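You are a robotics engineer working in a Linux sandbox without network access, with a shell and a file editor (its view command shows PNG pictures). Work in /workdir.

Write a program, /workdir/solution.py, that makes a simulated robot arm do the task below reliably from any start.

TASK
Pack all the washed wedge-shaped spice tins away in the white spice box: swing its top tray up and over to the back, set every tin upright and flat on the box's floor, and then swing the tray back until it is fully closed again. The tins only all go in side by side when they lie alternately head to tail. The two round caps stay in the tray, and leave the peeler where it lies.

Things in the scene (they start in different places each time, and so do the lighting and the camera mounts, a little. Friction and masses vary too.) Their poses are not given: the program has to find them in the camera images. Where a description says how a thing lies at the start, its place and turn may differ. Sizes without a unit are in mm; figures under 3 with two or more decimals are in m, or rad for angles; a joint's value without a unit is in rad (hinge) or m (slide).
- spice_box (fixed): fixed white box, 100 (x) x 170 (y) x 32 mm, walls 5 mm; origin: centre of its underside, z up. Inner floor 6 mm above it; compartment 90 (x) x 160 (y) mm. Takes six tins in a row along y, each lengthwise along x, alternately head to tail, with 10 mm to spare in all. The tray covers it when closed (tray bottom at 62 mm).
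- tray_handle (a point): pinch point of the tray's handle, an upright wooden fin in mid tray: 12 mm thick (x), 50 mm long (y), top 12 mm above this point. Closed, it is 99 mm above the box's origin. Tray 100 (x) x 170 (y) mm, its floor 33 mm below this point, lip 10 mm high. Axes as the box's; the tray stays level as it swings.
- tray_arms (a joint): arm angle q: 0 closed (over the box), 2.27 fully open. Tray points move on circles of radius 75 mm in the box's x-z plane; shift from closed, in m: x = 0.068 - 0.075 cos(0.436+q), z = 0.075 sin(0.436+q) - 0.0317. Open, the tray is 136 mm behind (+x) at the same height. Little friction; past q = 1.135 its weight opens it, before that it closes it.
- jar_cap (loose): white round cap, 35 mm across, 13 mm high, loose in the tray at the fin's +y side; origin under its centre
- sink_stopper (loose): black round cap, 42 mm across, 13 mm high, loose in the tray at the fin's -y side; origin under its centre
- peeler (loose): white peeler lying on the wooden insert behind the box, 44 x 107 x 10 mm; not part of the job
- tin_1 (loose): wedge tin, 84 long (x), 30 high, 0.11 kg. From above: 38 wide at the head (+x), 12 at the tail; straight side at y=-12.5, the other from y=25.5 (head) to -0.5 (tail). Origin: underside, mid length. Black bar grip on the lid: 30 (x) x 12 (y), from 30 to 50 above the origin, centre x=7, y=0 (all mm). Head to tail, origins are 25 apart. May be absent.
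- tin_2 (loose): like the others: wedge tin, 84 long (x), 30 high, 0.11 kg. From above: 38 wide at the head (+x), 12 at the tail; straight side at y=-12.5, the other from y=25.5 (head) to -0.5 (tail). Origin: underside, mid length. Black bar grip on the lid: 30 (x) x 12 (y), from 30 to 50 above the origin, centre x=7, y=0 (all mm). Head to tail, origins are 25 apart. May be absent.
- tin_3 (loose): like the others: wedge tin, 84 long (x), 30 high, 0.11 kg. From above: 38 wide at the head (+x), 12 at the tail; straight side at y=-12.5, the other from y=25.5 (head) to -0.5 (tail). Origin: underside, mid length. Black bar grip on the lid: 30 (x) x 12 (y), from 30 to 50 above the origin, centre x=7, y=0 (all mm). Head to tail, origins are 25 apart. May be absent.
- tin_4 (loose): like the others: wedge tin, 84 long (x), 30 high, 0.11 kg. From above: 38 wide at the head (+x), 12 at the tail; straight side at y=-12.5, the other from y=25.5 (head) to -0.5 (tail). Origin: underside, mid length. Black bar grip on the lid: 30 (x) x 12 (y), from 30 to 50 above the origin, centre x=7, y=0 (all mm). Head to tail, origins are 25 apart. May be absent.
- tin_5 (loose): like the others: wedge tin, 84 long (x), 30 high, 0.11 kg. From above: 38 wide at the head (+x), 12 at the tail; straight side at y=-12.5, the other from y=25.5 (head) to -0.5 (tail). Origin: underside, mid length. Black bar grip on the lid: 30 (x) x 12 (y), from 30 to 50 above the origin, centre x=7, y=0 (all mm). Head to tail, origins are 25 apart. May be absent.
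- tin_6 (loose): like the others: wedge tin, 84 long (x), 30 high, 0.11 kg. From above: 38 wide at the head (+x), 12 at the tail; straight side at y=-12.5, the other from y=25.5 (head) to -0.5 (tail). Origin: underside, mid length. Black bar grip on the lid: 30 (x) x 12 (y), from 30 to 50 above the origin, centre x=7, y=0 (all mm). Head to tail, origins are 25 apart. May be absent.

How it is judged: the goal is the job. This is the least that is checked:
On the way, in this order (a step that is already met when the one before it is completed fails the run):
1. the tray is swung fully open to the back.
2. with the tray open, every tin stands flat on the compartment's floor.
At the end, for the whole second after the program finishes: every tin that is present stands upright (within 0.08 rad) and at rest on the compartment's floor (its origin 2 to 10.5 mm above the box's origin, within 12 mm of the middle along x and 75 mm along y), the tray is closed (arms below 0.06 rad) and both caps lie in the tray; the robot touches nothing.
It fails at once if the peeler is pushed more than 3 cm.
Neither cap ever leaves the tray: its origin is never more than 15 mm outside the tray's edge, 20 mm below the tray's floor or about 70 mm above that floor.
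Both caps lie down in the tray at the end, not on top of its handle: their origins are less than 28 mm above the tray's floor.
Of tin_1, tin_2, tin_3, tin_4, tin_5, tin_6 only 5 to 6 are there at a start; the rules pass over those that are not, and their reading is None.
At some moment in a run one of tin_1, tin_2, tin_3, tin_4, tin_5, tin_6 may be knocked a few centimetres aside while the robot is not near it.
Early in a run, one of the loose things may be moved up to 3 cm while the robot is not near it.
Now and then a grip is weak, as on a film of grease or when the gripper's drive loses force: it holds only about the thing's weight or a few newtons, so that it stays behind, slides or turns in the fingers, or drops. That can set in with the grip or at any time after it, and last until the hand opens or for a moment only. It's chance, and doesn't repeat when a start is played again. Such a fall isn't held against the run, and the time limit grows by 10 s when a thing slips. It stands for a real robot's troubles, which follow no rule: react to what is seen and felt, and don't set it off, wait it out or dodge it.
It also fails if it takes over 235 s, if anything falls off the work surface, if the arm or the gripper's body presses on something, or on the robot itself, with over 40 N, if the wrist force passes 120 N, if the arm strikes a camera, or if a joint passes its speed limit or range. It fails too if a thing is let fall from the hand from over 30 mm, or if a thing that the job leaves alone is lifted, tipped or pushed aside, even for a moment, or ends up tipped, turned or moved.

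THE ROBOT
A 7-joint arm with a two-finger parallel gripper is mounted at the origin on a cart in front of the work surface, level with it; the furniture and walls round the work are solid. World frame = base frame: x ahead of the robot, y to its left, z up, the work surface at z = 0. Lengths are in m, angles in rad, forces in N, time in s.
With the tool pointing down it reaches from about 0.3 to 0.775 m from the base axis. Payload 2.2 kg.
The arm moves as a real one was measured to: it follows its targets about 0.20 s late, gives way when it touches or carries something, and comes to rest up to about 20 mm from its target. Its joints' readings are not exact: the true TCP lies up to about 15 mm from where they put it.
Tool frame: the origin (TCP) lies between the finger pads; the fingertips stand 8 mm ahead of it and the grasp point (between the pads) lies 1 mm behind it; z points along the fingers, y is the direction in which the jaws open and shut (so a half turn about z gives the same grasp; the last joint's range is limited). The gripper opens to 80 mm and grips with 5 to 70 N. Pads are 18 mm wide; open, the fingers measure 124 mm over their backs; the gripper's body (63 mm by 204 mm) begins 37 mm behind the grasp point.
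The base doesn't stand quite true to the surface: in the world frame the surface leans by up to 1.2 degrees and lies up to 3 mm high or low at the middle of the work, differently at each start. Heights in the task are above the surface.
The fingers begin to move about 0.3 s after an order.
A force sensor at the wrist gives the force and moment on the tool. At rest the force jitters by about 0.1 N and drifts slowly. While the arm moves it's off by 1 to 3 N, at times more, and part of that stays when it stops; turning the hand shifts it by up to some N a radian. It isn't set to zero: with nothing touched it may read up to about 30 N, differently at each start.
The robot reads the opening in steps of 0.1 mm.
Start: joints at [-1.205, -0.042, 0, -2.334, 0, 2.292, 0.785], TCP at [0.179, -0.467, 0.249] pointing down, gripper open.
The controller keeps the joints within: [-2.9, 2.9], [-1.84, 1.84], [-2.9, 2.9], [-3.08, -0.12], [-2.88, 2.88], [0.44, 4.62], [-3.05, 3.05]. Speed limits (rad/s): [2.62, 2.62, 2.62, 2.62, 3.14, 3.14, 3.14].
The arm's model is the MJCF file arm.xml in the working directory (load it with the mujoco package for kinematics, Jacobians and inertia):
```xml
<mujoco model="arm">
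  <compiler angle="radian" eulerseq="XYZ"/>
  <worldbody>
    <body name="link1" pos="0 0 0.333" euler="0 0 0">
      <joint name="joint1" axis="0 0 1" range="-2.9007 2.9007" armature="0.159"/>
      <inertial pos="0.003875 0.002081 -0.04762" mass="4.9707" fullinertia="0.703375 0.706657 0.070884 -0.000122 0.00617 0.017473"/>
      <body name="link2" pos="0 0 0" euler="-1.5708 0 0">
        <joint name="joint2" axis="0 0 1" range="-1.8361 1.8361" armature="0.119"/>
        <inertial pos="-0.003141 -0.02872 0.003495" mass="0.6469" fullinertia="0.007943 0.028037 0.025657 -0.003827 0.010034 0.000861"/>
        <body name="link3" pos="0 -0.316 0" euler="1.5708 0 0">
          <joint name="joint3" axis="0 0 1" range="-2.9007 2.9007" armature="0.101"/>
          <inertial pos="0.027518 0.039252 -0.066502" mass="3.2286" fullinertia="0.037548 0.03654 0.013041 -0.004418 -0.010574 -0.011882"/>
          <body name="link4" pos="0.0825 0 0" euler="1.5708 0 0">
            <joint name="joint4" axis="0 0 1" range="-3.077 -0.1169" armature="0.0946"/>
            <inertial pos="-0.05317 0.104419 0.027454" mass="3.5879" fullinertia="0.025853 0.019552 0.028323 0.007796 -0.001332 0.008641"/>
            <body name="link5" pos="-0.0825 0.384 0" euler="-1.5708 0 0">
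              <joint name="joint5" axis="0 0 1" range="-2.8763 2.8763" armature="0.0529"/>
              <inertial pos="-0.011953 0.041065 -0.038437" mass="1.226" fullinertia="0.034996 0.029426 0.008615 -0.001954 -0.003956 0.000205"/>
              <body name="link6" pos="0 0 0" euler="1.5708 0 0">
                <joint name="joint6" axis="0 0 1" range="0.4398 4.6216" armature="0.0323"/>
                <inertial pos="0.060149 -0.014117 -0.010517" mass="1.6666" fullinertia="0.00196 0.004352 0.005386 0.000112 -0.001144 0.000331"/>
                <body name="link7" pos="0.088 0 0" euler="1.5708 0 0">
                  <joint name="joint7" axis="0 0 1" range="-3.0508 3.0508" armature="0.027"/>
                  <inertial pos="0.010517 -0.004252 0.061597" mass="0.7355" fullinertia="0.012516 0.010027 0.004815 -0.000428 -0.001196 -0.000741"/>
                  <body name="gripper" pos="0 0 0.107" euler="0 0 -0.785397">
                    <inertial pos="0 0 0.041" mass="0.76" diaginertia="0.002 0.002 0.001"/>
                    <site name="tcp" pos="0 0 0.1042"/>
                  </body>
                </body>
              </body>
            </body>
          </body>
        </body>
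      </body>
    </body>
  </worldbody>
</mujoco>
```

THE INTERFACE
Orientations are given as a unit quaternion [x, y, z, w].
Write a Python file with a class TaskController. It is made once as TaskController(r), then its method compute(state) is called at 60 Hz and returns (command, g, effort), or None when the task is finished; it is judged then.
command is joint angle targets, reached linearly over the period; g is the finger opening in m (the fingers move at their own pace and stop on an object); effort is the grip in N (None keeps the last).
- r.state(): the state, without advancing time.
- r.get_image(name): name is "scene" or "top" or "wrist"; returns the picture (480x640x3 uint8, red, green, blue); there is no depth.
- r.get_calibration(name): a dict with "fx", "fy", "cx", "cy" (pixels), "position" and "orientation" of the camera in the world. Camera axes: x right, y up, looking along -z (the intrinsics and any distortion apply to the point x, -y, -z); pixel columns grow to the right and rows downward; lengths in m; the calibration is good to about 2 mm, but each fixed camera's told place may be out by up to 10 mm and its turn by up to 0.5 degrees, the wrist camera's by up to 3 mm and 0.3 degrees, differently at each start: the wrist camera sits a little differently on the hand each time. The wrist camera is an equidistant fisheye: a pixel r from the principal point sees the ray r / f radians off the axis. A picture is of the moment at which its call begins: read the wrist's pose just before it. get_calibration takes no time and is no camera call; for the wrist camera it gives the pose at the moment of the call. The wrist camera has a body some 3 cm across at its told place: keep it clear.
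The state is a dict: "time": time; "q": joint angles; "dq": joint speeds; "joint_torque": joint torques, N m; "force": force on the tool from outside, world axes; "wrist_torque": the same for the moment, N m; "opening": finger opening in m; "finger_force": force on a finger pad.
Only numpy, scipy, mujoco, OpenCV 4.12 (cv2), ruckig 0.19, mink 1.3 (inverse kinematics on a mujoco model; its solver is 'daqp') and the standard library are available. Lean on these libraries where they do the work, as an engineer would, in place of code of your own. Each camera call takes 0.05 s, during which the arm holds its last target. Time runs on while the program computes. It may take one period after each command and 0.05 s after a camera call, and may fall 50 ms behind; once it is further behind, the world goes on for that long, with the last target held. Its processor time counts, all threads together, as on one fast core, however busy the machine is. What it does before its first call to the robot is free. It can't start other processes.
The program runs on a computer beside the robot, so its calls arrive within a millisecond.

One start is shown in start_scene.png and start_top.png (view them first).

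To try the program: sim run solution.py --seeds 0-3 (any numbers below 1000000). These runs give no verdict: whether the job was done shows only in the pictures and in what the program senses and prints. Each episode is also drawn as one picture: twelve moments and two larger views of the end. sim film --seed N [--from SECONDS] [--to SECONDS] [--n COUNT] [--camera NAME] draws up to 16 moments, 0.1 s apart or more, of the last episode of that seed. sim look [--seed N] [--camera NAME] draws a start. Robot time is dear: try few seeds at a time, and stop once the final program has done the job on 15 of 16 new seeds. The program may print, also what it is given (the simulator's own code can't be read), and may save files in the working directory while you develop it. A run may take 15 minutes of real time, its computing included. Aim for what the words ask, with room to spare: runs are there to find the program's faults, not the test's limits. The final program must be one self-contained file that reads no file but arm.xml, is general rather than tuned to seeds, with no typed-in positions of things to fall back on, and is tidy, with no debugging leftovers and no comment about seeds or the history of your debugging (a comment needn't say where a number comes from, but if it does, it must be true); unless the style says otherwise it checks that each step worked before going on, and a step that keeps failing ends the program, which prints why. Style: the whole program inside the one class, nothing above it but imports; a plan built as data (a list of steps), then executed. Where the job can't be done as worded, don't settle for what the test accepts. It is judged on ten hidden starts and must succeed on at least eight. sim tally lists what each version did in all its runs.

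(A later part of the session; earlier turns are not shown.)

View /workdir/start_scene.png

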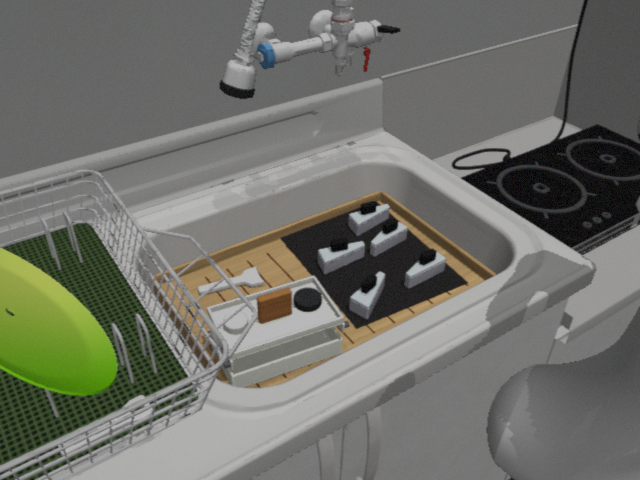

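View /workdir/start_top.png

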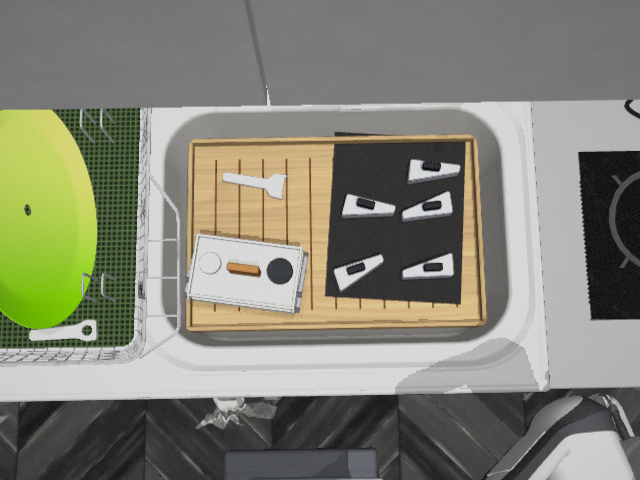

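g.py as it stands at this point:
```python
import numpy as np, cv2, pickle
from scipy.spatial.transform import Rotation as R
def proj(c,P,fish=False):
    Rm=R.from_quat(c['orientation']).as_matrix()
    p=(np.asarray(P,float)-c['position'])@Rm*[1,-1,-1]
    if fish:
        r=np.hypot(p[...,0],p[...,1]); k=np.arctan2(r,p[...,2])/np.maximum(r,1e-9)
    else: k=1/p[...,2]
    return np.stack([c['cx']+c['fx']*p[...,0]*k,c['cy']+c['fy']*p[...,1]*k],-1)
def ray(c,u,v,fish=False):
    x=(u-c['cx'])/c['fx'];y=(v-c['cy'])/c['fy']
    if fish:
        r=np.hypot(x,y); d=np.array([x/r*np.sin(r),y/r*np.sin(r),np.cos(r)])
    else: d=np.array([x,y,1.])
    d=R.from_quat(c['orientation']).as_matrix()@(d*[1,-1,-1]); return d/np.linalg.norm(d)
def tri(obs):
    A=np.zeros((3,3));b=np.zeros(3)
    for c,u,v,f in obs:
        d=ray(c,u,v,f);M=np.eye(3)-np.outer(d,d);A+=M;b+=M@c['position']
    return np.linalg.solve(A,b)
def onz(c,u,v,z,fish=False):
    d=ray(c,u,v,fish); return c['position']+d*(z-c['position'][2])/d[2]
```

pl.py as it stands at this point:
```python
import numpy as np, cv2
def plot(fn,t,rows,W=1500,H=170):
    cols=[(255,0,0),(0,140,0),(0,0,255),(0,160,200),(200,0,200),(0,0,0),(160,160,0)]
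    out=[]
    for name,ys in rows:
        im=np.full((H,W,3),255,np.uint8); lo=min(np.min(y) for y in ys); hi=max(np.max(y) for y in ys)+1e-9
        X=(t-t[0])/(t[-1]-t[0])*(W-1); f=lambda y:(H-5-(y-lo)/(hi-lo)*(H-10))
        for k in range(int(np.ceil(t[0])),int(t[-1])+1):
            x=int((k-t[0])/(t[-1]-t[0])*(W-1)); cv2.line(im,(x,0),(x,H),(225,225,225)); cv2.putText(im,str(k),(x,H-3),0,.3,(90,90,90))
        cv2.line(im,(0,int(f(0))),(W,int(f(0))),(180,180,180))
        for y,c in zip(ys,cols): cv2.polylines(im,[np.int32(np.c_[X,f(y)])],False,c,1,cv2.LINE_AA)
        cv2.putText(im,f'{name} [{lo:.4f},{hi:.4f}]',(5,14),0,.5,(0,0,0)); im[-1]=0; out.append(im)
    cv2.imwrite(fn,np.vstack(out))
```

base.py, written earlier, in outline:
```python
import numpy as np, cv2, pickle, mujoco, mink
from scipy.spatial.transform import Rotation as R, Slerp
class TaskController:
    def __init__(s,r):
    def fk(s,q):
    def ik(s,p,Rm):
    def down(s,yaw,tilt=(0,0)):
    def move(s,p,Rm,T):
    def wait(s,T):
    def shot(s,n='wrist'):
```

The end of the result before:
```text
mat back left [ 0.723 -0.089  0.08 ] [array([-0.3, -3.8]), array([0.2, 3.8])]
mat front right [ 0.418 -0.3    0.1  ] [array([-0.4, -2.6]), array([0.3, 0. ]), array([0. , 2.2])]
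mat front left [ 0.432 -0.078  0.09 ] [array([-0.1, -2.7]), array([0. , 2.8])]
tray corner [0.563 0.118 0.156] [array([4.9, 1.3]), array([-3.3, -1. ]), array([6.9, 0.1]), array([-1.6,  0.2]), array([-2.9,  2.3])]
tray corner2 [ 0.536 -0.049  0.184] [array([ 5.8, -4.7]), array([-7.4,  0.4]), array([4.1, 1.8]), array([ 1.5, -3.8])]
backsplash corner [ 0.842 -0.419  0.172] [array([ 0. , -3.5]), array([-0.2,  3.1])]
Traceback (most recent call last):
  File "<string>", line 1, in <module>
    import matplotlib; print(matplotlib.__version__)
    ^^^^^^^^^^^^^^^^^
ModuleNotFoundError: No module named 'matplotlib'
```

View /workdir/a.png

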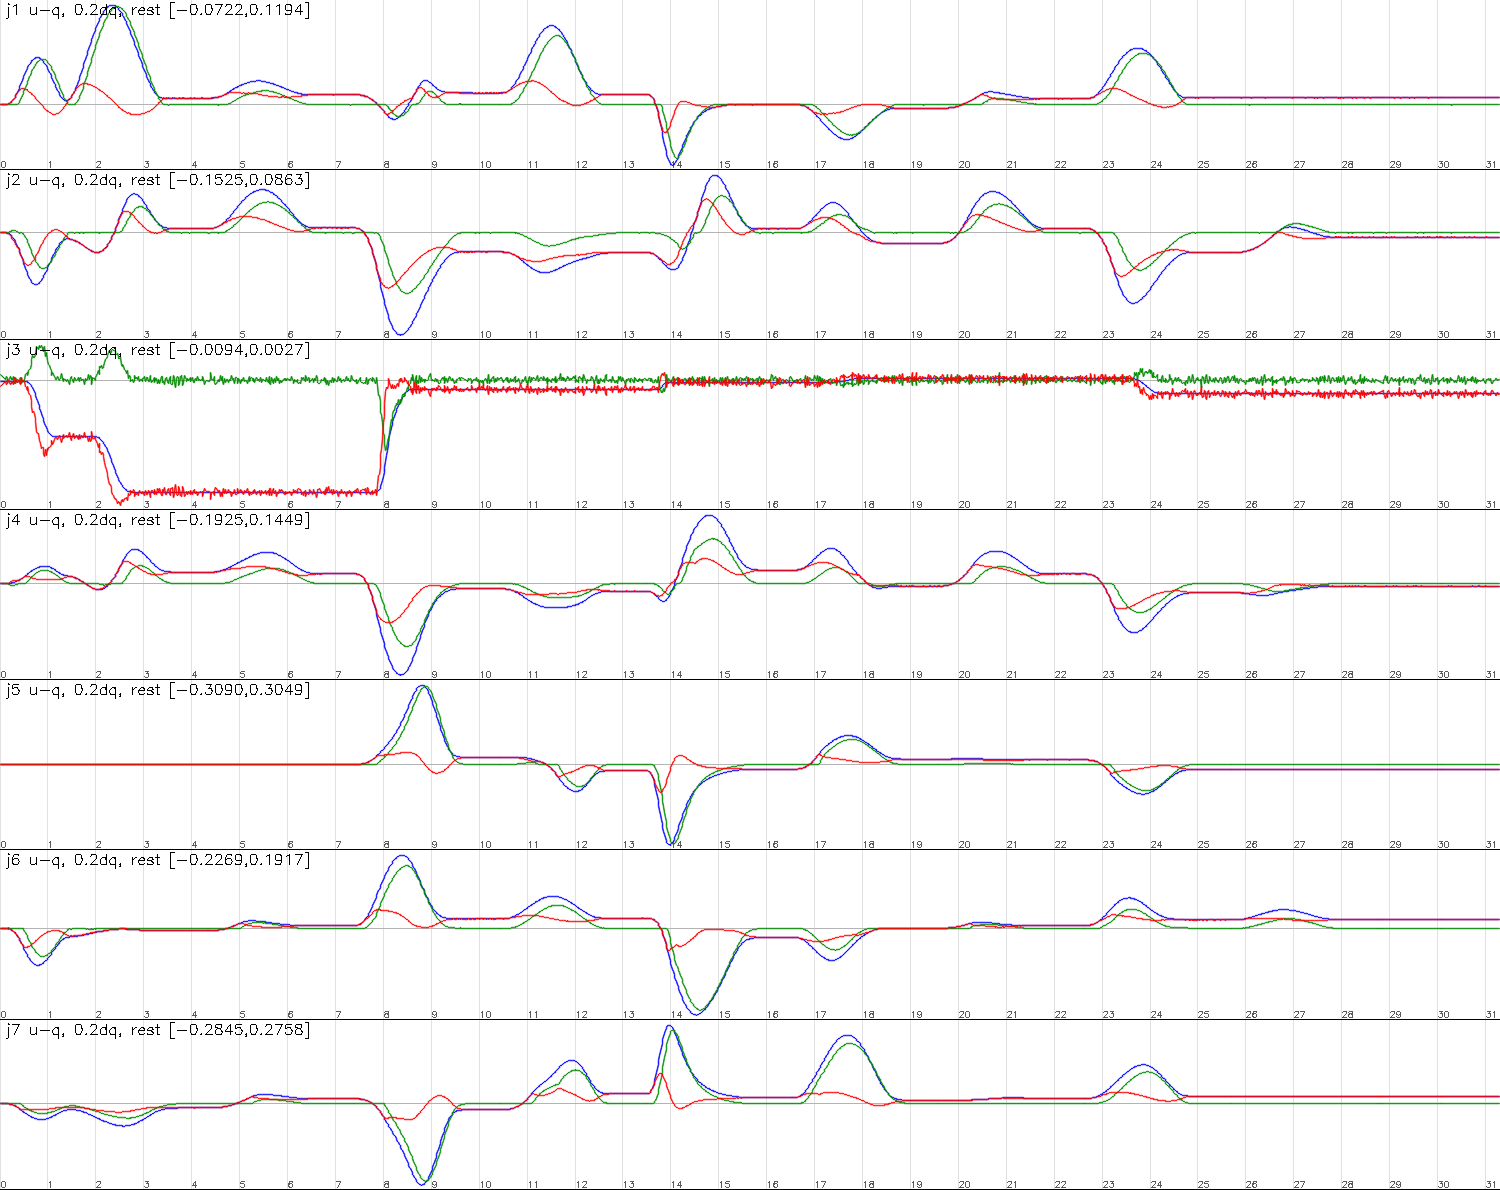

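```bash
cd /workdir; cat > idn.py <<'E'
from g import *
from pl import *
import mujoco
np.set_printoptions(precision=2,suppress=True,linewidth=150)
l,sh=pickle.load(open('d/p2.pkl','rb'))
t=np.array([x[0]['time'] for x in l]);q=np.array([x[0]['q'] for x in l]);u=np.array([x[1] for x in l]);dq=np.array([x[0]['dq'] for x in l]);tau=np.array([x[0]['joint_torque'] for x in l])
m=mujoco.MjModel.from_xml_path('arm.xml');d=mujoco.MjData(m)
ddq=np.gradient(dq,t,axis=0)
G=[];Js=[];I=[]
for i in range(len(t)):
    d.qpos[:]=q[i];d.qvel[:]=0;mujoco.mj_forward(m,d);G.append(d.qfrc_bias.copy())
    J=np.zeros((6,7));mujoco.mj_jacSite(m,d,J[:3],J[3:],0);Js.append(J)
    d.qvel[:]=dq[i];mujoco.mj_forward(m,d);o=np.zeros(7);mujoco.mj_mulM(m,d,o,ddq[i]);I.append(o+d.qfrc_bias-G[-1])
G=np.array(G);Js=np.array(Js);I=np.array(I)
plot('a.png',t,[(f'j{j}',[tau[:,j]-G[:,j],I[:,j]]) for j in range(7)])
# I + fric*sign + c = K(u_delayed-q) - D dq
for dl in range(0,7):
    A=[];b=[]
    for i in range(10,len(t)):
        e=u[i-dl]-q[i];J=Js[i]
        for j in range(7):
            if abs(dq[i,j])<0.02: continue
            r=np.zeros(32);r[j]=e[j];r[7+j]=-dq[i,j];r[14+j]=-np.sign(dq[i,j]);r[21+j]=1
            r[28]=J[:3,j]@J[:3]@e;r[29]=J[3:,j]@J[3:]@e;r[30]=-J[:3,j]@J[:3]@dq[i];r[31]=-J[3:,j]@J[3:]@dq[i]
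            A.append(r);b.append(I[i,j])
    A=np.array(A);b=np.array(b)
    # normalise on Kx=750
    k=np.r_[0:28,29:32]
    x=np.linalg.lstsq(np.c_[A[:,k],-b],-A[:,28]*750,rcond=None)[0]
    print(dl,np.std(np.c_[A[:,k],-b]@x+750*A[:,28]),x[:7],x[7:14],x[14:21],x[21:28],x[28:])
E
python idn.py
```

View /workdir/a.png

```text
0 0.5578024460914301 [ -17.49   41.46 -225.8   -18.58   13.92   49.63    3.37] [ -5.11  10.4  104.58  -2.51   2.53   7.54   0.62] [ 0.31  1.62 -1.73  0.56  0.4   1.19  0.1 ] [-0.57  3.89 -1.73 -3.63 -0.01 -0.85 -0.01] [  4.11 137.96   1.09   2.62]
1 0.5142494490768341 [ -10.27   44.32 -172.42  -15.39   16.06   56.24    3.7 ] [-3.3  10.72 96.03 -1.29  2.63  8.03  0.66] [ 0.41  1.65 -1.46  0.59  0.47  1.34  0.13] [-0.48  3.94 -1.46 -3.65 -0.03 -0.87 -0.01] [  5.71 125.97   1.28   2.44]
2 0.4777601777883269 [  -2.9    47.14 -121.77  -11.36   18.86   63.69    4.37] [-1.64 10.97 87.19  0.03  2.76  8.44  0.74] [ 0.51  1.68 -1.2   0.63  0.56  1.5   0.16] [-0.41  3.98 -1.2  -3.68 -0.05 -0.89 -0.01] [  7.24 113.62   1.41   2.24]
3 0.4494739375147747 [  3.49  49.57 -73.12  -6.54  22.46  70.76   5.42] [-0.36 11.05 78.03  1.41  2.93  8.55  0.86] [ 0.59  1.7  -0.93  0.69  0.65  1.65  0.2 ] [-0.34  4.02 -0.93 -3.7  -0.06 -0.9  -0.01] [  8.31 101.15   1.41   2.02]
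4 0.430652700820109 [  6.51  51.05 -25.64  -1.3   26.4   75.36   6.45] [ 0.18 10.84 68.61  2.71  3.05  8.09  0.93] [ 0.65  1.69 -0.67  0.75  0.74  1.74  0.23] [-0.27  4.02 -0.67 -3.7  -0.07 -0.89 -0.01] [ 8.39 89.04  1.22  1.78]
5 0.4212485793681308 [ 3.   51.13 21.03  3.6  26.18 75.72  6.13] [-0.29 10.26 59.18  3.77  2.62  6.97  0.8 ] [ 0.66  1.66 -0.39  0.81  0.73  1.73  0.21] [-0.2   3.99 -0.39 -3.68 -0.07 -0.88 -0.01] [ 7.01 77.75  0.83  1.52]
6 0.41763841061064744 [-8.49 50.65 65.67  7.37 -3.35 72.42  3.1 ] [-1.61  9.49 50.47  4.49 -0.47  5.47  0.39] [ 0.61  1.61 -0.14  0.86  0.11  1.63  0.12] [-0.13  3.92 -0.14 -3.62 -0.06 -0.84  0.  ] [ 4.03 67.2   0.32  1.26]
```

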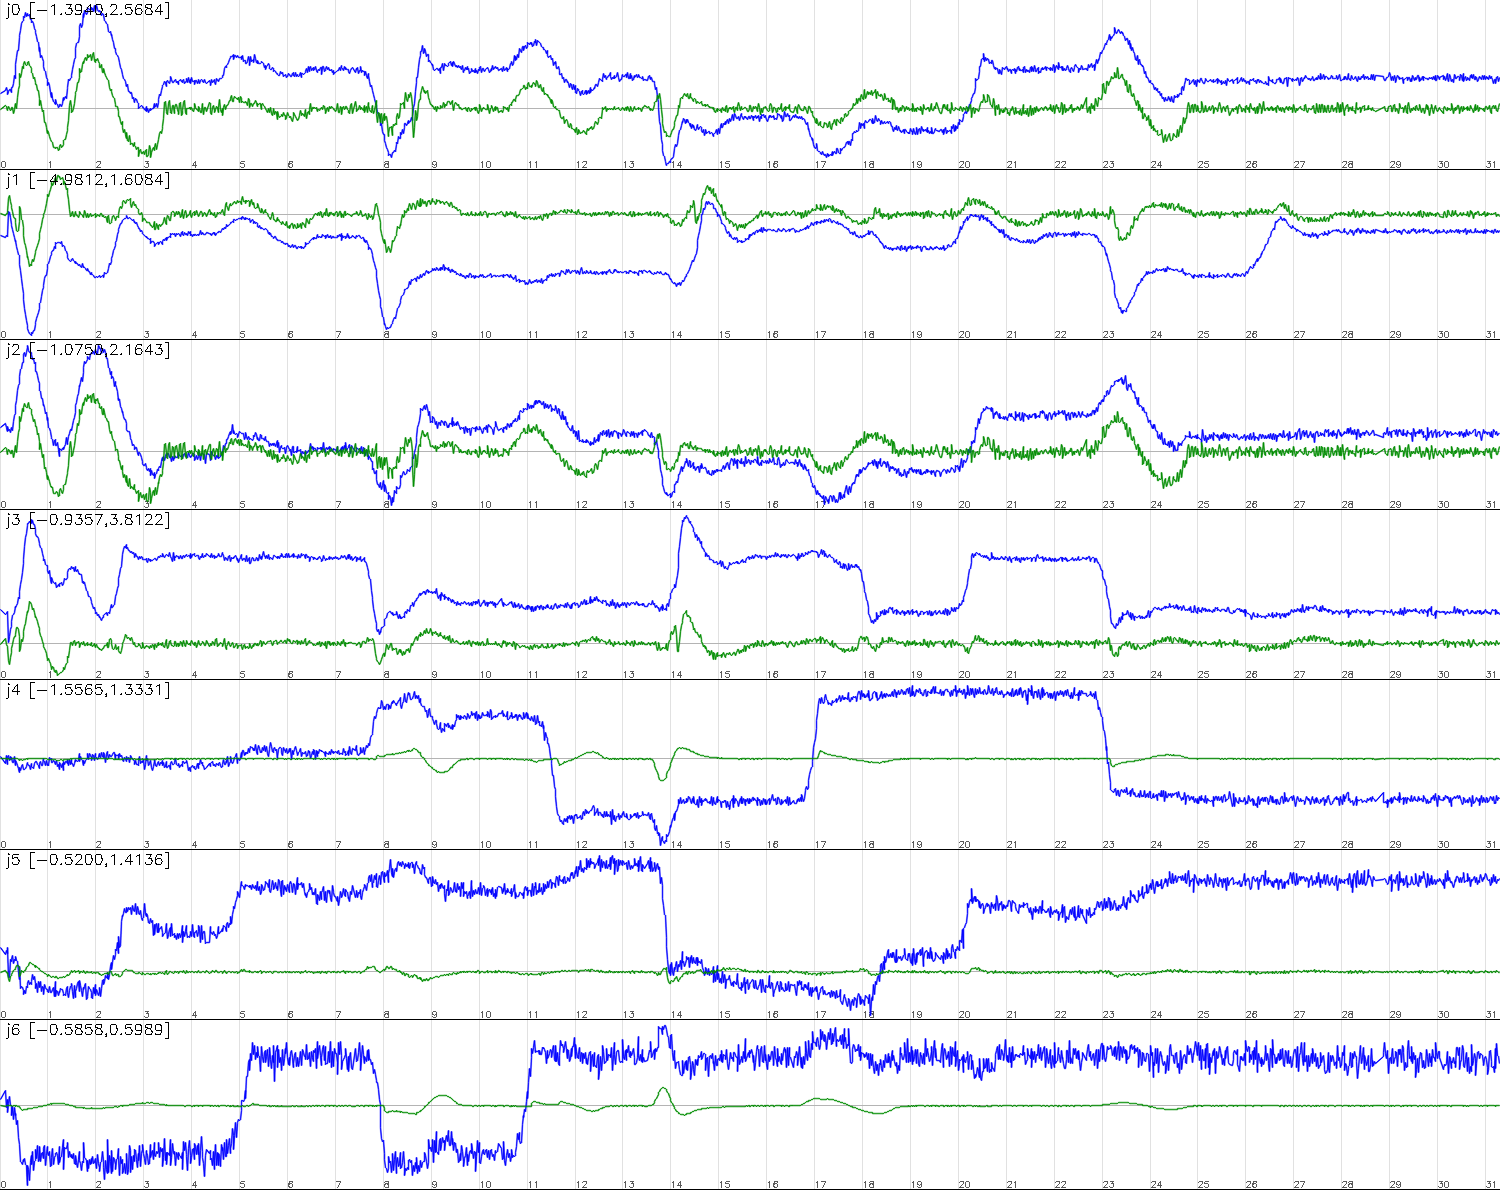

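```bash
cd /workdir; sed -i '/^# I + fric/,$d' idn.py; cat >> idn.py <<'E'
for dl in range(0,6):
    A=[];b=[]
    for i in range(10,len(t)):
        e=u[i-dl]-q[i];J=Js[i]
        for j in range(7):
            r=np.zeros(26);r[j]=e[j];r[7+j]=-dq[i,j];r[14+j]=1
            r[21]=J[:3,j]@J[:3]@e;r[22]=J[3:,j]@J[3:]@e;r[23]=-J[:3,j]@J[:3]@dq[i];r[24]=-J[3:,j]@J[3:]@dq[i];r[25]=J[2,j]
            A.append(r);b.append(tau[i,j]-G[i,j])
    A=np.array(A);b=np.array(b)
    x=np.linalg.lstsq(A,b,rcond=None)[0]
    print(dl,(A@x-b).reshape(-1,7).std(0),x[:7],x[7:14],x[14:21],x[21:])
for j in range(7):
    r=tau[:,j]-G[:,j]-I[:,j]
    mv=abs(dq[:,j])>.02
    print(j,np.linalg.lstsq(np.c_[np.sign(dq[mv,j]),dq[mv,j],np.ones(mv.sum())],r[mv],rcond=None)[0])
E
python idn.py
```

```text
0 [0.33 0.29 0.28 0.33 0.29 0.18 0.15] [42.9  30.68 30.78 22.51 24.7  22.4   8.4 ] [  8.04   6.73 -40.05   5.53   4.13   3.9    1.63] [ 0.13  0.28  0.16  0.11 -0.04  0.09  0.04] [185.93   6.21  26.63   1.1    1.25]
1 [0.29 0.26 0.26 0.3  0.24 0.15 0.13] [47.97 32.05 33.27 23.99 27.55 23.83  9.32] [  8.45   6.92 -37.07   5.85   4.3    3.83   1.71] [ 0.11  0.19  0.16  0.17 -0.04  0.07  0.03] [208.83   7.34  27.49   1.23   0.83]
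2 [0.24 0.24 0.25 0.27 0.18 0.13 0.11] [52.94 33.27 36.15 25.32 30.01 24.94 10.12] [  8.68   7.01 -34.27   6.07   4.3    3.65   1.74] [ 0.09  0.12  0.17  0.23 -0.04  0.05  0.01] [232.06   8.48  27.73   1.32   0.44]
3 [0.21 0.23 0.23 0.25 0.13 0.12 0.09] [57.31 34.29 39.22 26.46 31.82 25.7  10.72] [  8.64   7.   -31.87   6.19   4.12   3.36   1.7 ] [ 0.07  0.07  0.18  0.26 -0.04  0.02  0.  ] [254.12   9.52  27.15   1.35   0.12]
4 [0.18 0.23 0.23 0.24 0.09 0.12 0.08] [60.55 35.15 42.23 27.36 32.86 26.13 11.09] [  8.26   6.88 -30.12   6.16   3.75   3.     1.61] [ 0.06  0.05  0.19  0.26 -0.04 -0.   -0.  ] [273.22  10.32  25.61   1.3   -0.1 ]
5 [0.18 0.25 0.23 0.23 0.08 0.12 0.08] [62.26 35.86 44.83 27.97 33.21 26.3  11.24] [  7.55   6.64 -29.25   6.     3.26   2.58   1.46] [ 0.06  0.08  0.2   0.23 -0.04 -0.02 -0.01] [287.63  10.76  23.06   1.17  -0.19]
0 [0.81 0.45 0.18]
1 [ 0.89  1.11 -1.68]
2 [-0.01 22.74  0.01]
3 [0.76 0.08 1.82]
4 [0.88 0.07 0.06]
5 [ 0.6  -0.02  0.46]
6 [ 0.37  0.03 -0.  ]
```

```bash
cd /workdir; cat > lsim.py <<'E'
# my own rough arm model, for tuning the outer loop without robot time
import numpy as np, mujoco, importlib, sys
class Arm:
    def __init__(s,fs=1.0,delay=0.06,load=0.0):
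        s.m=mujoco.MjModel.from_xml_path('arm.xml'); s.m.opt.gravity[:]=0; s.m.opt.timestep=1/600
        s.d=mujoco.MjData(s.m); s.d.qpos[:]=[-1.205,-0.042,0,-2.334,0,2.292,0.785]
        s.m.dof_frictionloss[:]=fs*np.array([.8,.9,.8,.76,.88,.6,.37]); s.m.dof_solref[:]=[0.004,1]; s.m.dof_solimp[:,:2]=0.9999
        s.u=[s.d.qpos.copy()]*int(delay*600); s.last=s.d.qpos.copy(); s.load=load
    def state(s): return dict(time=s.d.time,q=s.d.qpos.copy(),dq=s.d.qvel+np.random.randn(7)*.0015,force=np.zeros(3),wrist_torque=np.zeros(3),opening=.08,finger_force=0,joint_torque=np.zeros(7))
    def step(s,u):
        J=np.zeros((6,7))
        for k in range(10):
            s.u.append(s.last+(u-s.last)*(k+1)/10); e=s.u.pop(0)-s.d.qpos
            mujoco.mj_forward(s.m,s.d); mujoco.mj_jacSite(s.m,s.d,J[:3],J[3:],0)
            K=np.diag([40,30,50,25,35,25,10.])+J.T@np.diag([400]*3+[15]*3)@J; D=np.diag([4,6,5,5,3,2,1.])+J.T@np.diag([37]*3+[2]*3)@J
            s.d.qfrc_applied[:]=K@e-D@s.d.qvel+s.d.qfrc_bias-J[2]*s.load
            mujoco.mj_step(s.m,s.d)
        s.last=u.copy()
E
python - <<'E'
import pickle,numpy as np
from lsim import *
np.set_printoptions(precision=4,suppress=True)
l,sh=pickle.load(open('d/p2.pkl','rb'))
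q=np.array([x[0]['q'] for x in l]);u=np.array([x[1] for x in l])
for dl in (.02,.04,.06,.08):
  for fs in (.8,1,1.2):
    a=Arm(fs,dl,2);a.d.qpos[:]=q[0];Q=[]
    for x in u: Q.append(a.d.qpos.copy());a.step(x)
    print(dl,fs,(np.array(Q)-q).std(0))
E
```

```text
0.02 0.8 [0.0086 0.0101 0.0031 0.0124 0.0199 0.0158 0.0223]
0.02 1 [0.0081 0.0077 0.0031 0.01   0.0178 0.0132 0.0206]
0.02 1.2 [0.0078 0.0061 0.0031 0.0085 0.0163 0.0114 0.0194]
0.04 0.8 [0.0062 0.0081 0.0031 0.0097 0.0141 0.0117 0.016 ]
0.04 1 [0.0057 0.0057 0.0031 0.0072 0.012  0.0089 0.0142]
0.04 1.2 [0.0056 0.0043 0.0031 0.0059 0.0106 0.0072 0.0133]
0.06 0.8 [0.0042 0.0063 0.0031 0.0071 0.0086 0.0079 0.0099]
0.06 1 [0.0037 0.0038 0.0031 0.0046 0.0063 0.0049 0.0079]
0.06 1.2 [0.0039 0.0029 0.0031 0.0038 0.0055 0.0038 0.0076]
0.08 0.8 [0.003  0.0049 0.0031 0.005  0.0043 0.0055 0.0044]
0.08 1 [0.0029 0.0025 0.0031 0.0024 0.0024 0.0031 0.0024]
0.08 1.2 [0.0035 0.0028 0.0031 0.0032 0.0043 0.0041 0.0046]
```

```bash
cd /workdir; cat > tune.py <<'E'
from lsim import *
import itertools,collections
from scipy.spatial.transform import Rotation as R
import base,types
class RR:
    def __init__(s,a): s.a=a
    def state(s): return s.a.state()
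def refs():
    a=Arm(); base.TaskController.run=lambda s:iter(())
    c=base.TaskController(RR(a)); out=[];marks=[]
    for p,y,T in [([.5,-.2,.3],0,2.2),([.56,-.23,.2],.3,1),([.565,-.227,.2],.32,.4),([.565,-.227,.14],.32,.8),([.565,-.227,.2],.32,.7),([.49,.05,.2],-1.6,1.8),([.493,.047,.185],-1.62,.5),([.492,.048,.185],-1.61,.3),([.492,.048,.14],-1.61,1.),([.495,.09,.14],-1.61,1.5)]:
        i0=len(out)
        for _ in c.move(p,c.down(y),T): out.append(c.q.copy())
        out+= [c.q.copy()]*36; marks.append((i0,len(out)))
    return np.array(out),marks,c
Q,marks,c=refs()
F=np.array([.8,.9,.8,.76,.88,.6,.37])
def run(kp,ki,ff,e0,fs,kd=0,dl=.085,kf=0,ret=False):
    a=Arm(fs,dl,2);a.d.qpos[:]=Q[0];I=np.zeros(7);J=np.zeros((6,7));M=np.zeros((7,7));E=[];S=np.zeros(7)
    for i in range(len(Q)):
        st=a.state();g=lambda k:Q[max(i-k,0)]
        v=(g(0)-g(1))*60;ac=(g(0)-2*g(1)+g(2))*3600
        e=g(6)-st['q']; ev=(g(5)-g(7))*30-st['dq']
        c.d.qpos[:]=Q[i];mujoco.mj_forward(c.m,c.d);mujoco.mj_jacSite(c.m,c.d,J[:3],J[3:],0);mujoco.mj_fullM(c.m,M,c.d.qM) if hasattr(c.d,'qM') else mujoco.mj_fullM(c.m,c.d,M)
        K=np.diag([40,30,50,25,35,25,10.])+J.T@np.diag([400]*3+[15]*3)@J; D=np.diag([4,6,5,5,3,2,1.])+J.T@np.diag([37]*3+[2]*3)@J
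        I+=ki*K@e/60
        tau=M@ac+D@v+ff*F*np.clip(v/0.01+e/e0,-1,1)+I+kd*M@ev
        a.step(Q[i]+np.linalg.solve(K,tau)+kp*e); E.append(J@e)
    E=np.array(E)*1000
    if ret: return E
    end=np.array([E[b-1] for _,b in marks[1:]]); mid=np.array([E[b-20] for _,b in marks[1:]])
    n=lambda x:(np.linalg.norm(x[:,:3],axis=1).max().round(1),np.linalg.norm(x[:,3:],axis=1).max().round(1))
    return np.array([*n(E[marks[1][0]:]),*n(mid),*n(end)])
if __name__=='__main__':
  from multiprocessing import Pool
  P=list(itertools.product([0,.5,1],[1,2.5],[.6,.85],[.001,.003],[0,3]))
  def f(p): return [run(*p[:4],fs,p[4]) for fs in (.75,1,1.25)]
  with Pool(4) as pool:
    for p,r in zip(P,pool.map(f,P)): print(p,*r)
E
time OMP_NUM_THREADS=1 python tune.py
```

```text
multiprocessing.pool.RemoteTraceback: 
"""
Traceback (most recent call last):
  File "/workdir/tune.py", line 37, in f
    def f(p): return [run(*p[:4],fs,p[4]) for fs in (.75,1,1.25)]
                      ~~~^^^^^^^^^^^^^^^^
  File "/workdir/tune.py", line 24, in run
    c.d.qpos[:]=Q[i];mujoco.mj_forward(c.m,c.d);mujoco.mj_jacSite(c.m,c.d,J[:3],J[3:],0);mujoco.mj_fullM(c.m,M,c.d.qM) if hasattr(c.d,'qM') else mujoco.mj_fullM(c.m,c.d,M)
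                                                                                         ~~~~~~~~~~~~~~~^^^^^^^^^^^^^^
TypeError: mj_fullM(): incompatible function arguments. The following argument types are supported:
    1. (m: mujoco._structs.MjModel, d: mujoco._structs.MjData, dst: typing.Annotated[numpy.typing.NDArray[numpy.float64], "[m, n]", "flags.writeable", "flags.c_contiguous"]) -> None

Invoked with: <mujoco._structs.MjModel object at 0x7fbb6690ceb0>, array([[0., 0., 0., 0., 0., 0., 0.],
       [0., 0., 0., 0., 0., 0., 0.],
       [0., 0., 0., 0., 0., 0., 0.],
       [0., 0., 0., 0., 0., 0., 0.],
       [0., 0., 0., 0., 0., 0., 0.],
       [0., 0., 0., 0., 0., 0., 0.],
       [0., 0., 0., 0., 0., 0., 0.]]), array([ 1.40242371e+00,  1.88081698e+00, -2.13133930e-02,  1.27624555e+00,
       -1.99320379e-02,  1.15910117e+00,  1.13751315e+00, -1.28704407e-02,
       -8.43916065e-01, -1.21821327e-02,  8.06004707e-02,  2.22073203e-02,
       -2.74356407e-02, -1.19447884e-02, -2.61205117e-02,  8.93413977e-02,
       -4.65646365e-04,  1.73905446e-01,  1.61632597e-03, -1.32598893e-01,
        1.65260641e-03,  3.29096491e-02, -1.57007245e-03,  3.75104074e-03,
       -2.19375600e-03, -9.75011205e-03,  1.15481380e-03, -9.75095181e-03])
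"""

The above exception was the direct cause of the following exception:

Traceback (most recent call last):
  File "/workdir/tune.py", line 39, in <module>
    for p,r in zip(P,pool.map(f,P)): print(p,*r)
                     ~~~~~~~~^^^^^
TypeError: mj_fullM(): incompatible function arguments. The following argument types are supported:
    1. (m: mujoco._structs.MjModel, d: mujoco._structs.MjData, dst: typing.Annotated[numpy.typing.NDArray[numpy.float64], "[m, n]", "flags.writeable", "flags.c_contiguous"]) -> None

Invoked with: <mujoco._structs.MjModel object at 0x7fbb6690ceb0>, array([[0., 0., 0., 0., 0., 0., 0.],
       [0., 0., 0., 0., 0., 0., 0.],
       [0., 0., 0., 0., 0., 0., 0.],
       [0., 0., 0., 0., 0., 0., 0.],
       [0., 0., 0., 0., 0., 0., 0.],
       [0., 0., 0., 0., 0., 0., 0.],
       [0., 0., 0., 0., 0., 0., 0.]]), array([ 1.40242371e+00,  1.88081698e+00, -2.13133930e-02,  1.27624555e+00,
       -1.99320379e-02,  1.15910117e+00,  1.13751315e+00, -1.28704407e-02,
       -8.43916065e-01, -1.21821327e-02,  8.06004707e-02,  2.22073203e-02,
       -2.74356407e-02, -1.19447884e-02, -2.61205117e-02,  8.93413977e-02,
       -4.65646365e-04,  1.73905446e-01,  1.61632597e-03, -1.32598893e-01,
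        1.65260641e-03,  3.29096491e-02, -1.57007245e-03,  3.75104074e-03,
       -2.19375600e-03, -9.75011205e-03,  1.15481380e-03, -9.75095181e-03])

real	0m0.740s
user	0m0.628s
sys	0m0.112s
```

```bash
cd /workdir; sed -i "s/mujoco.mj_fullM(c.m,M,c.d.qM) if.*/mujoco.mj_fullM(c.m,c.d,M)/" tune.py; time OMP_NUM_THREADS=1 python tune.py
```

```text
(0, 1, 0.6, 0.001, 0) [2.  7.7 0.8 3.1 0.8 2.7] [ 3.8 13.2  2.7  8.5  1.7  7.3] [ 5.8 18.   4.6  8.7  2.8  8.6]
(0, 1, 0.6, 0.001, 3) [1.9 7.6 0.7 3.1 0.7 2.8] [ 3.7 13.2  2.6  8.4  1.9  7.6] [ 5.7 18.4  4.5  8.6  3.1  8.6]
(0, 1, 0.6, 0.003, 0) [1.9 8.  1.  3.8 1.  3.8] [ 3.7 13.   2.6  8.3  1.9  7.1] [ 5.6 17.8  4.6  9.1  2.8  9.1]
(0, 1, 0.6, 0.003, 3) [1.8 8.  0.9 3.7 0.9 3.7] [ 3.6 13.2  2.5  8.2  1.9  7.4] [ 5.5 18.1  4.4  9.1  3.1  9. ]
(0, 1, 0.85, 0.001, 0) [2.5 4.6 1.1 1.1 0.4 0.7] [2.  7.8 0.8 3.  0.8 2.7] [ 3.8 13.3  2.7  8.5  1.7  7.4]
(0, 1, 0.85, 0.001, 3) [2.3 4.7 0.8 1.5 0.4 0.8] [1.9 7.9 0.7 3.1 0.7 2.8] [ 3.7 13.3  2.6  8.4  1.9  7.6]
(0, 1, 0.85, 0.003, 0) [2.7 5.  0.8 2.8 0.8 2.8] [1.9 8.5 1.1 3.8 1.  3.8] [ 3.7 13.4  2.5  8.2  1.9  7.1]
(0, 1, 0.85, 0.003, 3) [2.4 4.6 0.8 2.6 0.8 2.6] [1.9 8.4 1.  3.7 1.  3.7] [ 3.6 13.5  2.4  8.1  1.9  7.4]
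(0, 2.5, 0.6, 0.001, 0) [ 2.5 11.2  1.4  2.9  0.5  1.1] [ 4.6 16.   2.3  7.1  1.8  3.2] [ 6.8 18.7  3.3 12.4  3.5  5.6]
(0, 2.5, 0.6, 0.001, 3) [ 2.  11.2  0.9  3.3  0.6  1.5] [ 2.8 14.1  2.   7.8  2.   2.7] [ 4.  17.6  2.9 12.   3.2  6.5]
(0, 2.5, 0.6, 0.003, 0) [ 2.7 13.6  1.2  4.1  1.2  3.8] [ 4.7 16.9  2.6  6.7  1.7  2.9] [ 6.8 19.3  3.6 11.7  3.7  6.3]
(0, 2.5, 0.6, 0.003, 3) [ 1.9 13.   1.3  3.8  0.8  3.3] [ 2.9 14.7  2.3  7.3  2.   2.8] [ 4.3 19.2  3.3 11.5  3.5  6.4]
(0, 2.5, 0.85, 0.001, 0) [2.4 4.4 1.7 1.9 0.4 1.2] [ 2.4 12.   1.4  3.   0.5  1.2] [ 4.6 15.9  2.2  7.2  1.9  3.1]
(0, 2.5, 0.85, 0.001, 3) [1.9 4.1 1.1 1.2 0.4 0.8] [ 1.9 12.2  0.9  3.4  0.6  1.5] [ 2.9 13.9  1.9  7.8  2.   2.8]
(0, 2.5, 0.85, 0.003, 0) [2.8 7.9 1.3 2.3 1.2 1.9] [ 2.8 15.6  1.3  4.5  1.3  4. ] [ 4.7 17.2  2.6  6.8  1.9  2.9]
(0, 2.5, 0.85, 0.003, 3) [2.8 8.5 0.8 2.3 0.8 2.1] [ 1.9 13.9  1.4  3.9  0.9  3.1] [ 3.1 15.7  2.3  7.4  2.1  2.8]
(0.5, 1, 0.6, 0.001, 0) [1.9 4.7 1.  2.2 0.9 1.8] [3.5 9.9 1.5 6.1 1.5 4.9] [ 5.1 14.2  2.6  9.   2.3  8.2]
(0.5, 1, 0.6, 0.001, 3) [1.8 5.  0.7 2.1 0.7 1.9] [ 3.3 10.   1.6  6.3  1.6  5. ] [ 4.9 14.   2.9  8.8  2.4  8.3]
(0.5, 1, 0.6, 0.003, 0) [1.9 5.2 0.9 2.9 0.6 2.9] [ 3.3 10.4  1.6  6.   1.5  4.8] [ 4.9 14.4  2.7  9.3  2.4  7.9]
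(0.5, 1, 0.6, 0.003, 3) [1.7 5.3 0.6 2.9 0.6 2.9] [ 3.2 10.   1.6  6.1  1.6  4.8] [ 4.9 14.   3.   9.   2.5  8.1]
(0.5, 1, 0.85, 0.001, 0) [2.2 2.6 1.4 1.3 0.8 1. ] [2.  4.7 1.  2.1 0.9 1.8] [3.5 9.9 1.5 6.1 1.4 4.9]
(0.5, 1, 0.85, 0.001, 3) [1.9 2.5 1.  1.8 0.5 1.2] [1.8 5.  0.7 2.  0.7 1.9] [ 3.3 10.1  1.7  6.3  1.6  5. ]
(0.5, 1, 0.85, 0.003, 0) [2.2 4.2 1.2 3.  0.8 3. ] [1.9 5.5 0.8 2.9 0.6 2.9] [ 3.3 10.7  1.6  6.   1.5  4.9]
(0.5, 1, 0.85, 0.003, 3) [1.9 4.1 0.6 2.7 0.6 2.7] [1.7 5.3 0.6 2.9 0.6 2.9] [ 3.3 10.2  1.6  6.1  1.6  4.8]
(0.5, 2.5, 0.6, 0.001, 0) [2.  6.  1.2 1.6 0.4 1.4] [ 3.  11.7  1.2  3.9  1.   2.4] [ 4.2 15.7  2.2  7.9  1.8  4. ]
(0.5, 2.5, 0.6, 0.001, 3) [1.7 5.3 0.7 1.9 0.4 1.1] [2.7 9.6 1.  4.7 0.8 2.3] [ 3.9 14.5  2.   8.2  1.8  4. ]
(0.5, 2.5, 0.6, 0.003, 0) [2.1 6.8 1.1 2.2 0.6 1.7] [ 2.9 11.8  1.4  3.9  1.   3.5] [ 4.1 15.9  2.5  6.9  1.7  3.9]
(0.5, 2.5, 0.6, 0.003, 3) [1.6 7.8 0.7 2.8 0.7 2.7] [ 2.7 11.5  1.2  4.4  1.2  3.2] [ 3.9 14.7  1.9  7.1  2.   3.8]
(0.5, 2.5, 0.85, 0.001, 0) [2.2 4.3 2.  1.3 0.9 1.2] [2.1 6.5 1.2 1.7 0.4 1.3] [ 3.  11.9  1.1  4.1  1.   2.3]
(0.5, 2.5, 0.85, 0.001, 3) [1.9 4.3 1.4 1.2 0.4 1. ] [1.7 5.6 0.7 1.8 0.4 1. ] [2.8 9.7 0.9 4.8 0.8 2.5]
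(0.5, 2.5, 0.85, 0.003, 0) [2.4 7.2 1.6 2.9 0.8 2.8] [2.2 8.2 1.1 2.3 0.8 2.3] [ 2.9 12.9  1.4  4.6  1.3  4.3]
(0.5, 2.5, 0.85, 0.003, 3) [2.2 6.9 1.  3.3 0.8 2.7] [1.7 9.  0.7 2.8 0.7 2.8] [ 2.7 12.3  1.3  4.9  1.2  3.8]
(1, 1, 0.6, 0.001, 0) [2.1 3.5 1.2 1.3 0.5 1.3] [3.2 6.9 1.5 4.  0.9 3.8] [ 4.8 11.1  1.5  6.5  1.4  6.1]
(1, 1, 0.6, 0.001, 3) [1.9 3.7 0.8 1.3 0.7 1.3] [3.  7.2 1.1 4.1 0.8 3.7] [ 4.6 11.1  1.6  7.2  1.6  6.4]
(1, 1, 0.6, 0.003, 0) [2.  3.6 1.1 2.  1.  2. ] [3.1 7.7 1.2 5.2 0.9 4.7] [ 4.7 11.9  1.4  6.6  1.4  6.3]
(1, 1, 0.6, 0.003, 3) [1.6 3.5 0.7 2.  0.7 2. ] [3.  7.8 0.9 4.7 0.8 4.3] [ 4.5 11.6  1.7  6.6  1.7  6. ]
(1, 1, 0.85, 0.001, 0) [2.1 2.5 1.9 1.9 1.1 2.2] [2.1 3.5 1.2 1.3 0.6 1.3] [3.2 7.  1.5 4.  0.9 3.8]
(1, 1, 0.85, 0.001, 3) [1.8 2.7 1.3 1.7 0.7 1.9] [1.9 3.6 0.8 1.4 0.7 1.3] [3.  7.3 1.  4.1 0.8 3.7]
(1, 1, 0.85, 0.003, 0) [2.2 4.  1.4 2.5 0.6 2.1] [2.1 3.7 1.1 2.  0.9 2. ] [3.1 7.9 1.1 5.4 0.9 4.9]
(1, 1, 0.85, 0.003, 3) [1.8 3.5 0.7 1.9 0.7 1.8] [1.6 3.7 0.7 2.1 0.7 2.1] [3.  7.9 0.8 4.9 0.8 4.5]
(1, 2.5, 0.6, 0.001, 0) [2.4 3.2 1.5 1.2 0.8 1. ] [3.3 7.9 1.6 3.4 1.2 2.7] [ 4.9 11.7  1.5  7.5  1.7  5. ]
(1, 2.5, 0.6, 0.001, 3) [1.9 2.8 0.9 1.  0.4 1. ] [2.6 7.6 0.9 3.  0.8 2.1] [ 4.  11.5  1.3  5.4  1.3  3.8]
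(1, 2.5, 0.6, 0.003, 0) [2.3 5.7 1.6 1.7 0.6 1.8] [3.2 9.6 1.5 3.8 1.2 3.2] [ 4.7 12.8  1.6  7.8  1.4  5.2]
(1, 2.5, 0.6, 0.003, 3) [1.8 5.8 0.9 1.5 0.8 1.5] [2.6 9.8 0.9 3.4 0.9 2.9] [ 3.8 12.4  1.4  5.7  1.4  5.1]
(1, 2.5, 0.85, 0.001, 0) [2.6 3.2 2.4 2.2 1.7 3. ] [2.7 3.2 1.5 1.  0.8 1. ] [3.6 7.8 1.6 3.3 1.2 2.7]
(1, 2.5, 0.85, 0.001, 3) [1.9 3.8 1.5 1.9 0.9 2.2] [1.8 2.7 0.8 1.2 0.6 1.1] [2.6 7.8 0.9 3.  0.9 2.1]
(1, 2.5, 0.85, 0.003, 0) [2.4 5.1 1.7 2.7 1.1 2.8] [2.5 6.4 1.6 2.1 0.9 1.8] [ 2.9 10.7  1.5  4.   1.1  3.3]
(1, 2.5, 0.85, 0.003, 3) [2.1 4.2 1.  1.3 0.5 1.1] [1.9 6.7 1.  1.7 0.9 1.7] [ 2.6 10.6  0.9  4.1  0.9  3.3]

real	0m12.885s
user	0m49.470s
sys	0m0.091s
```

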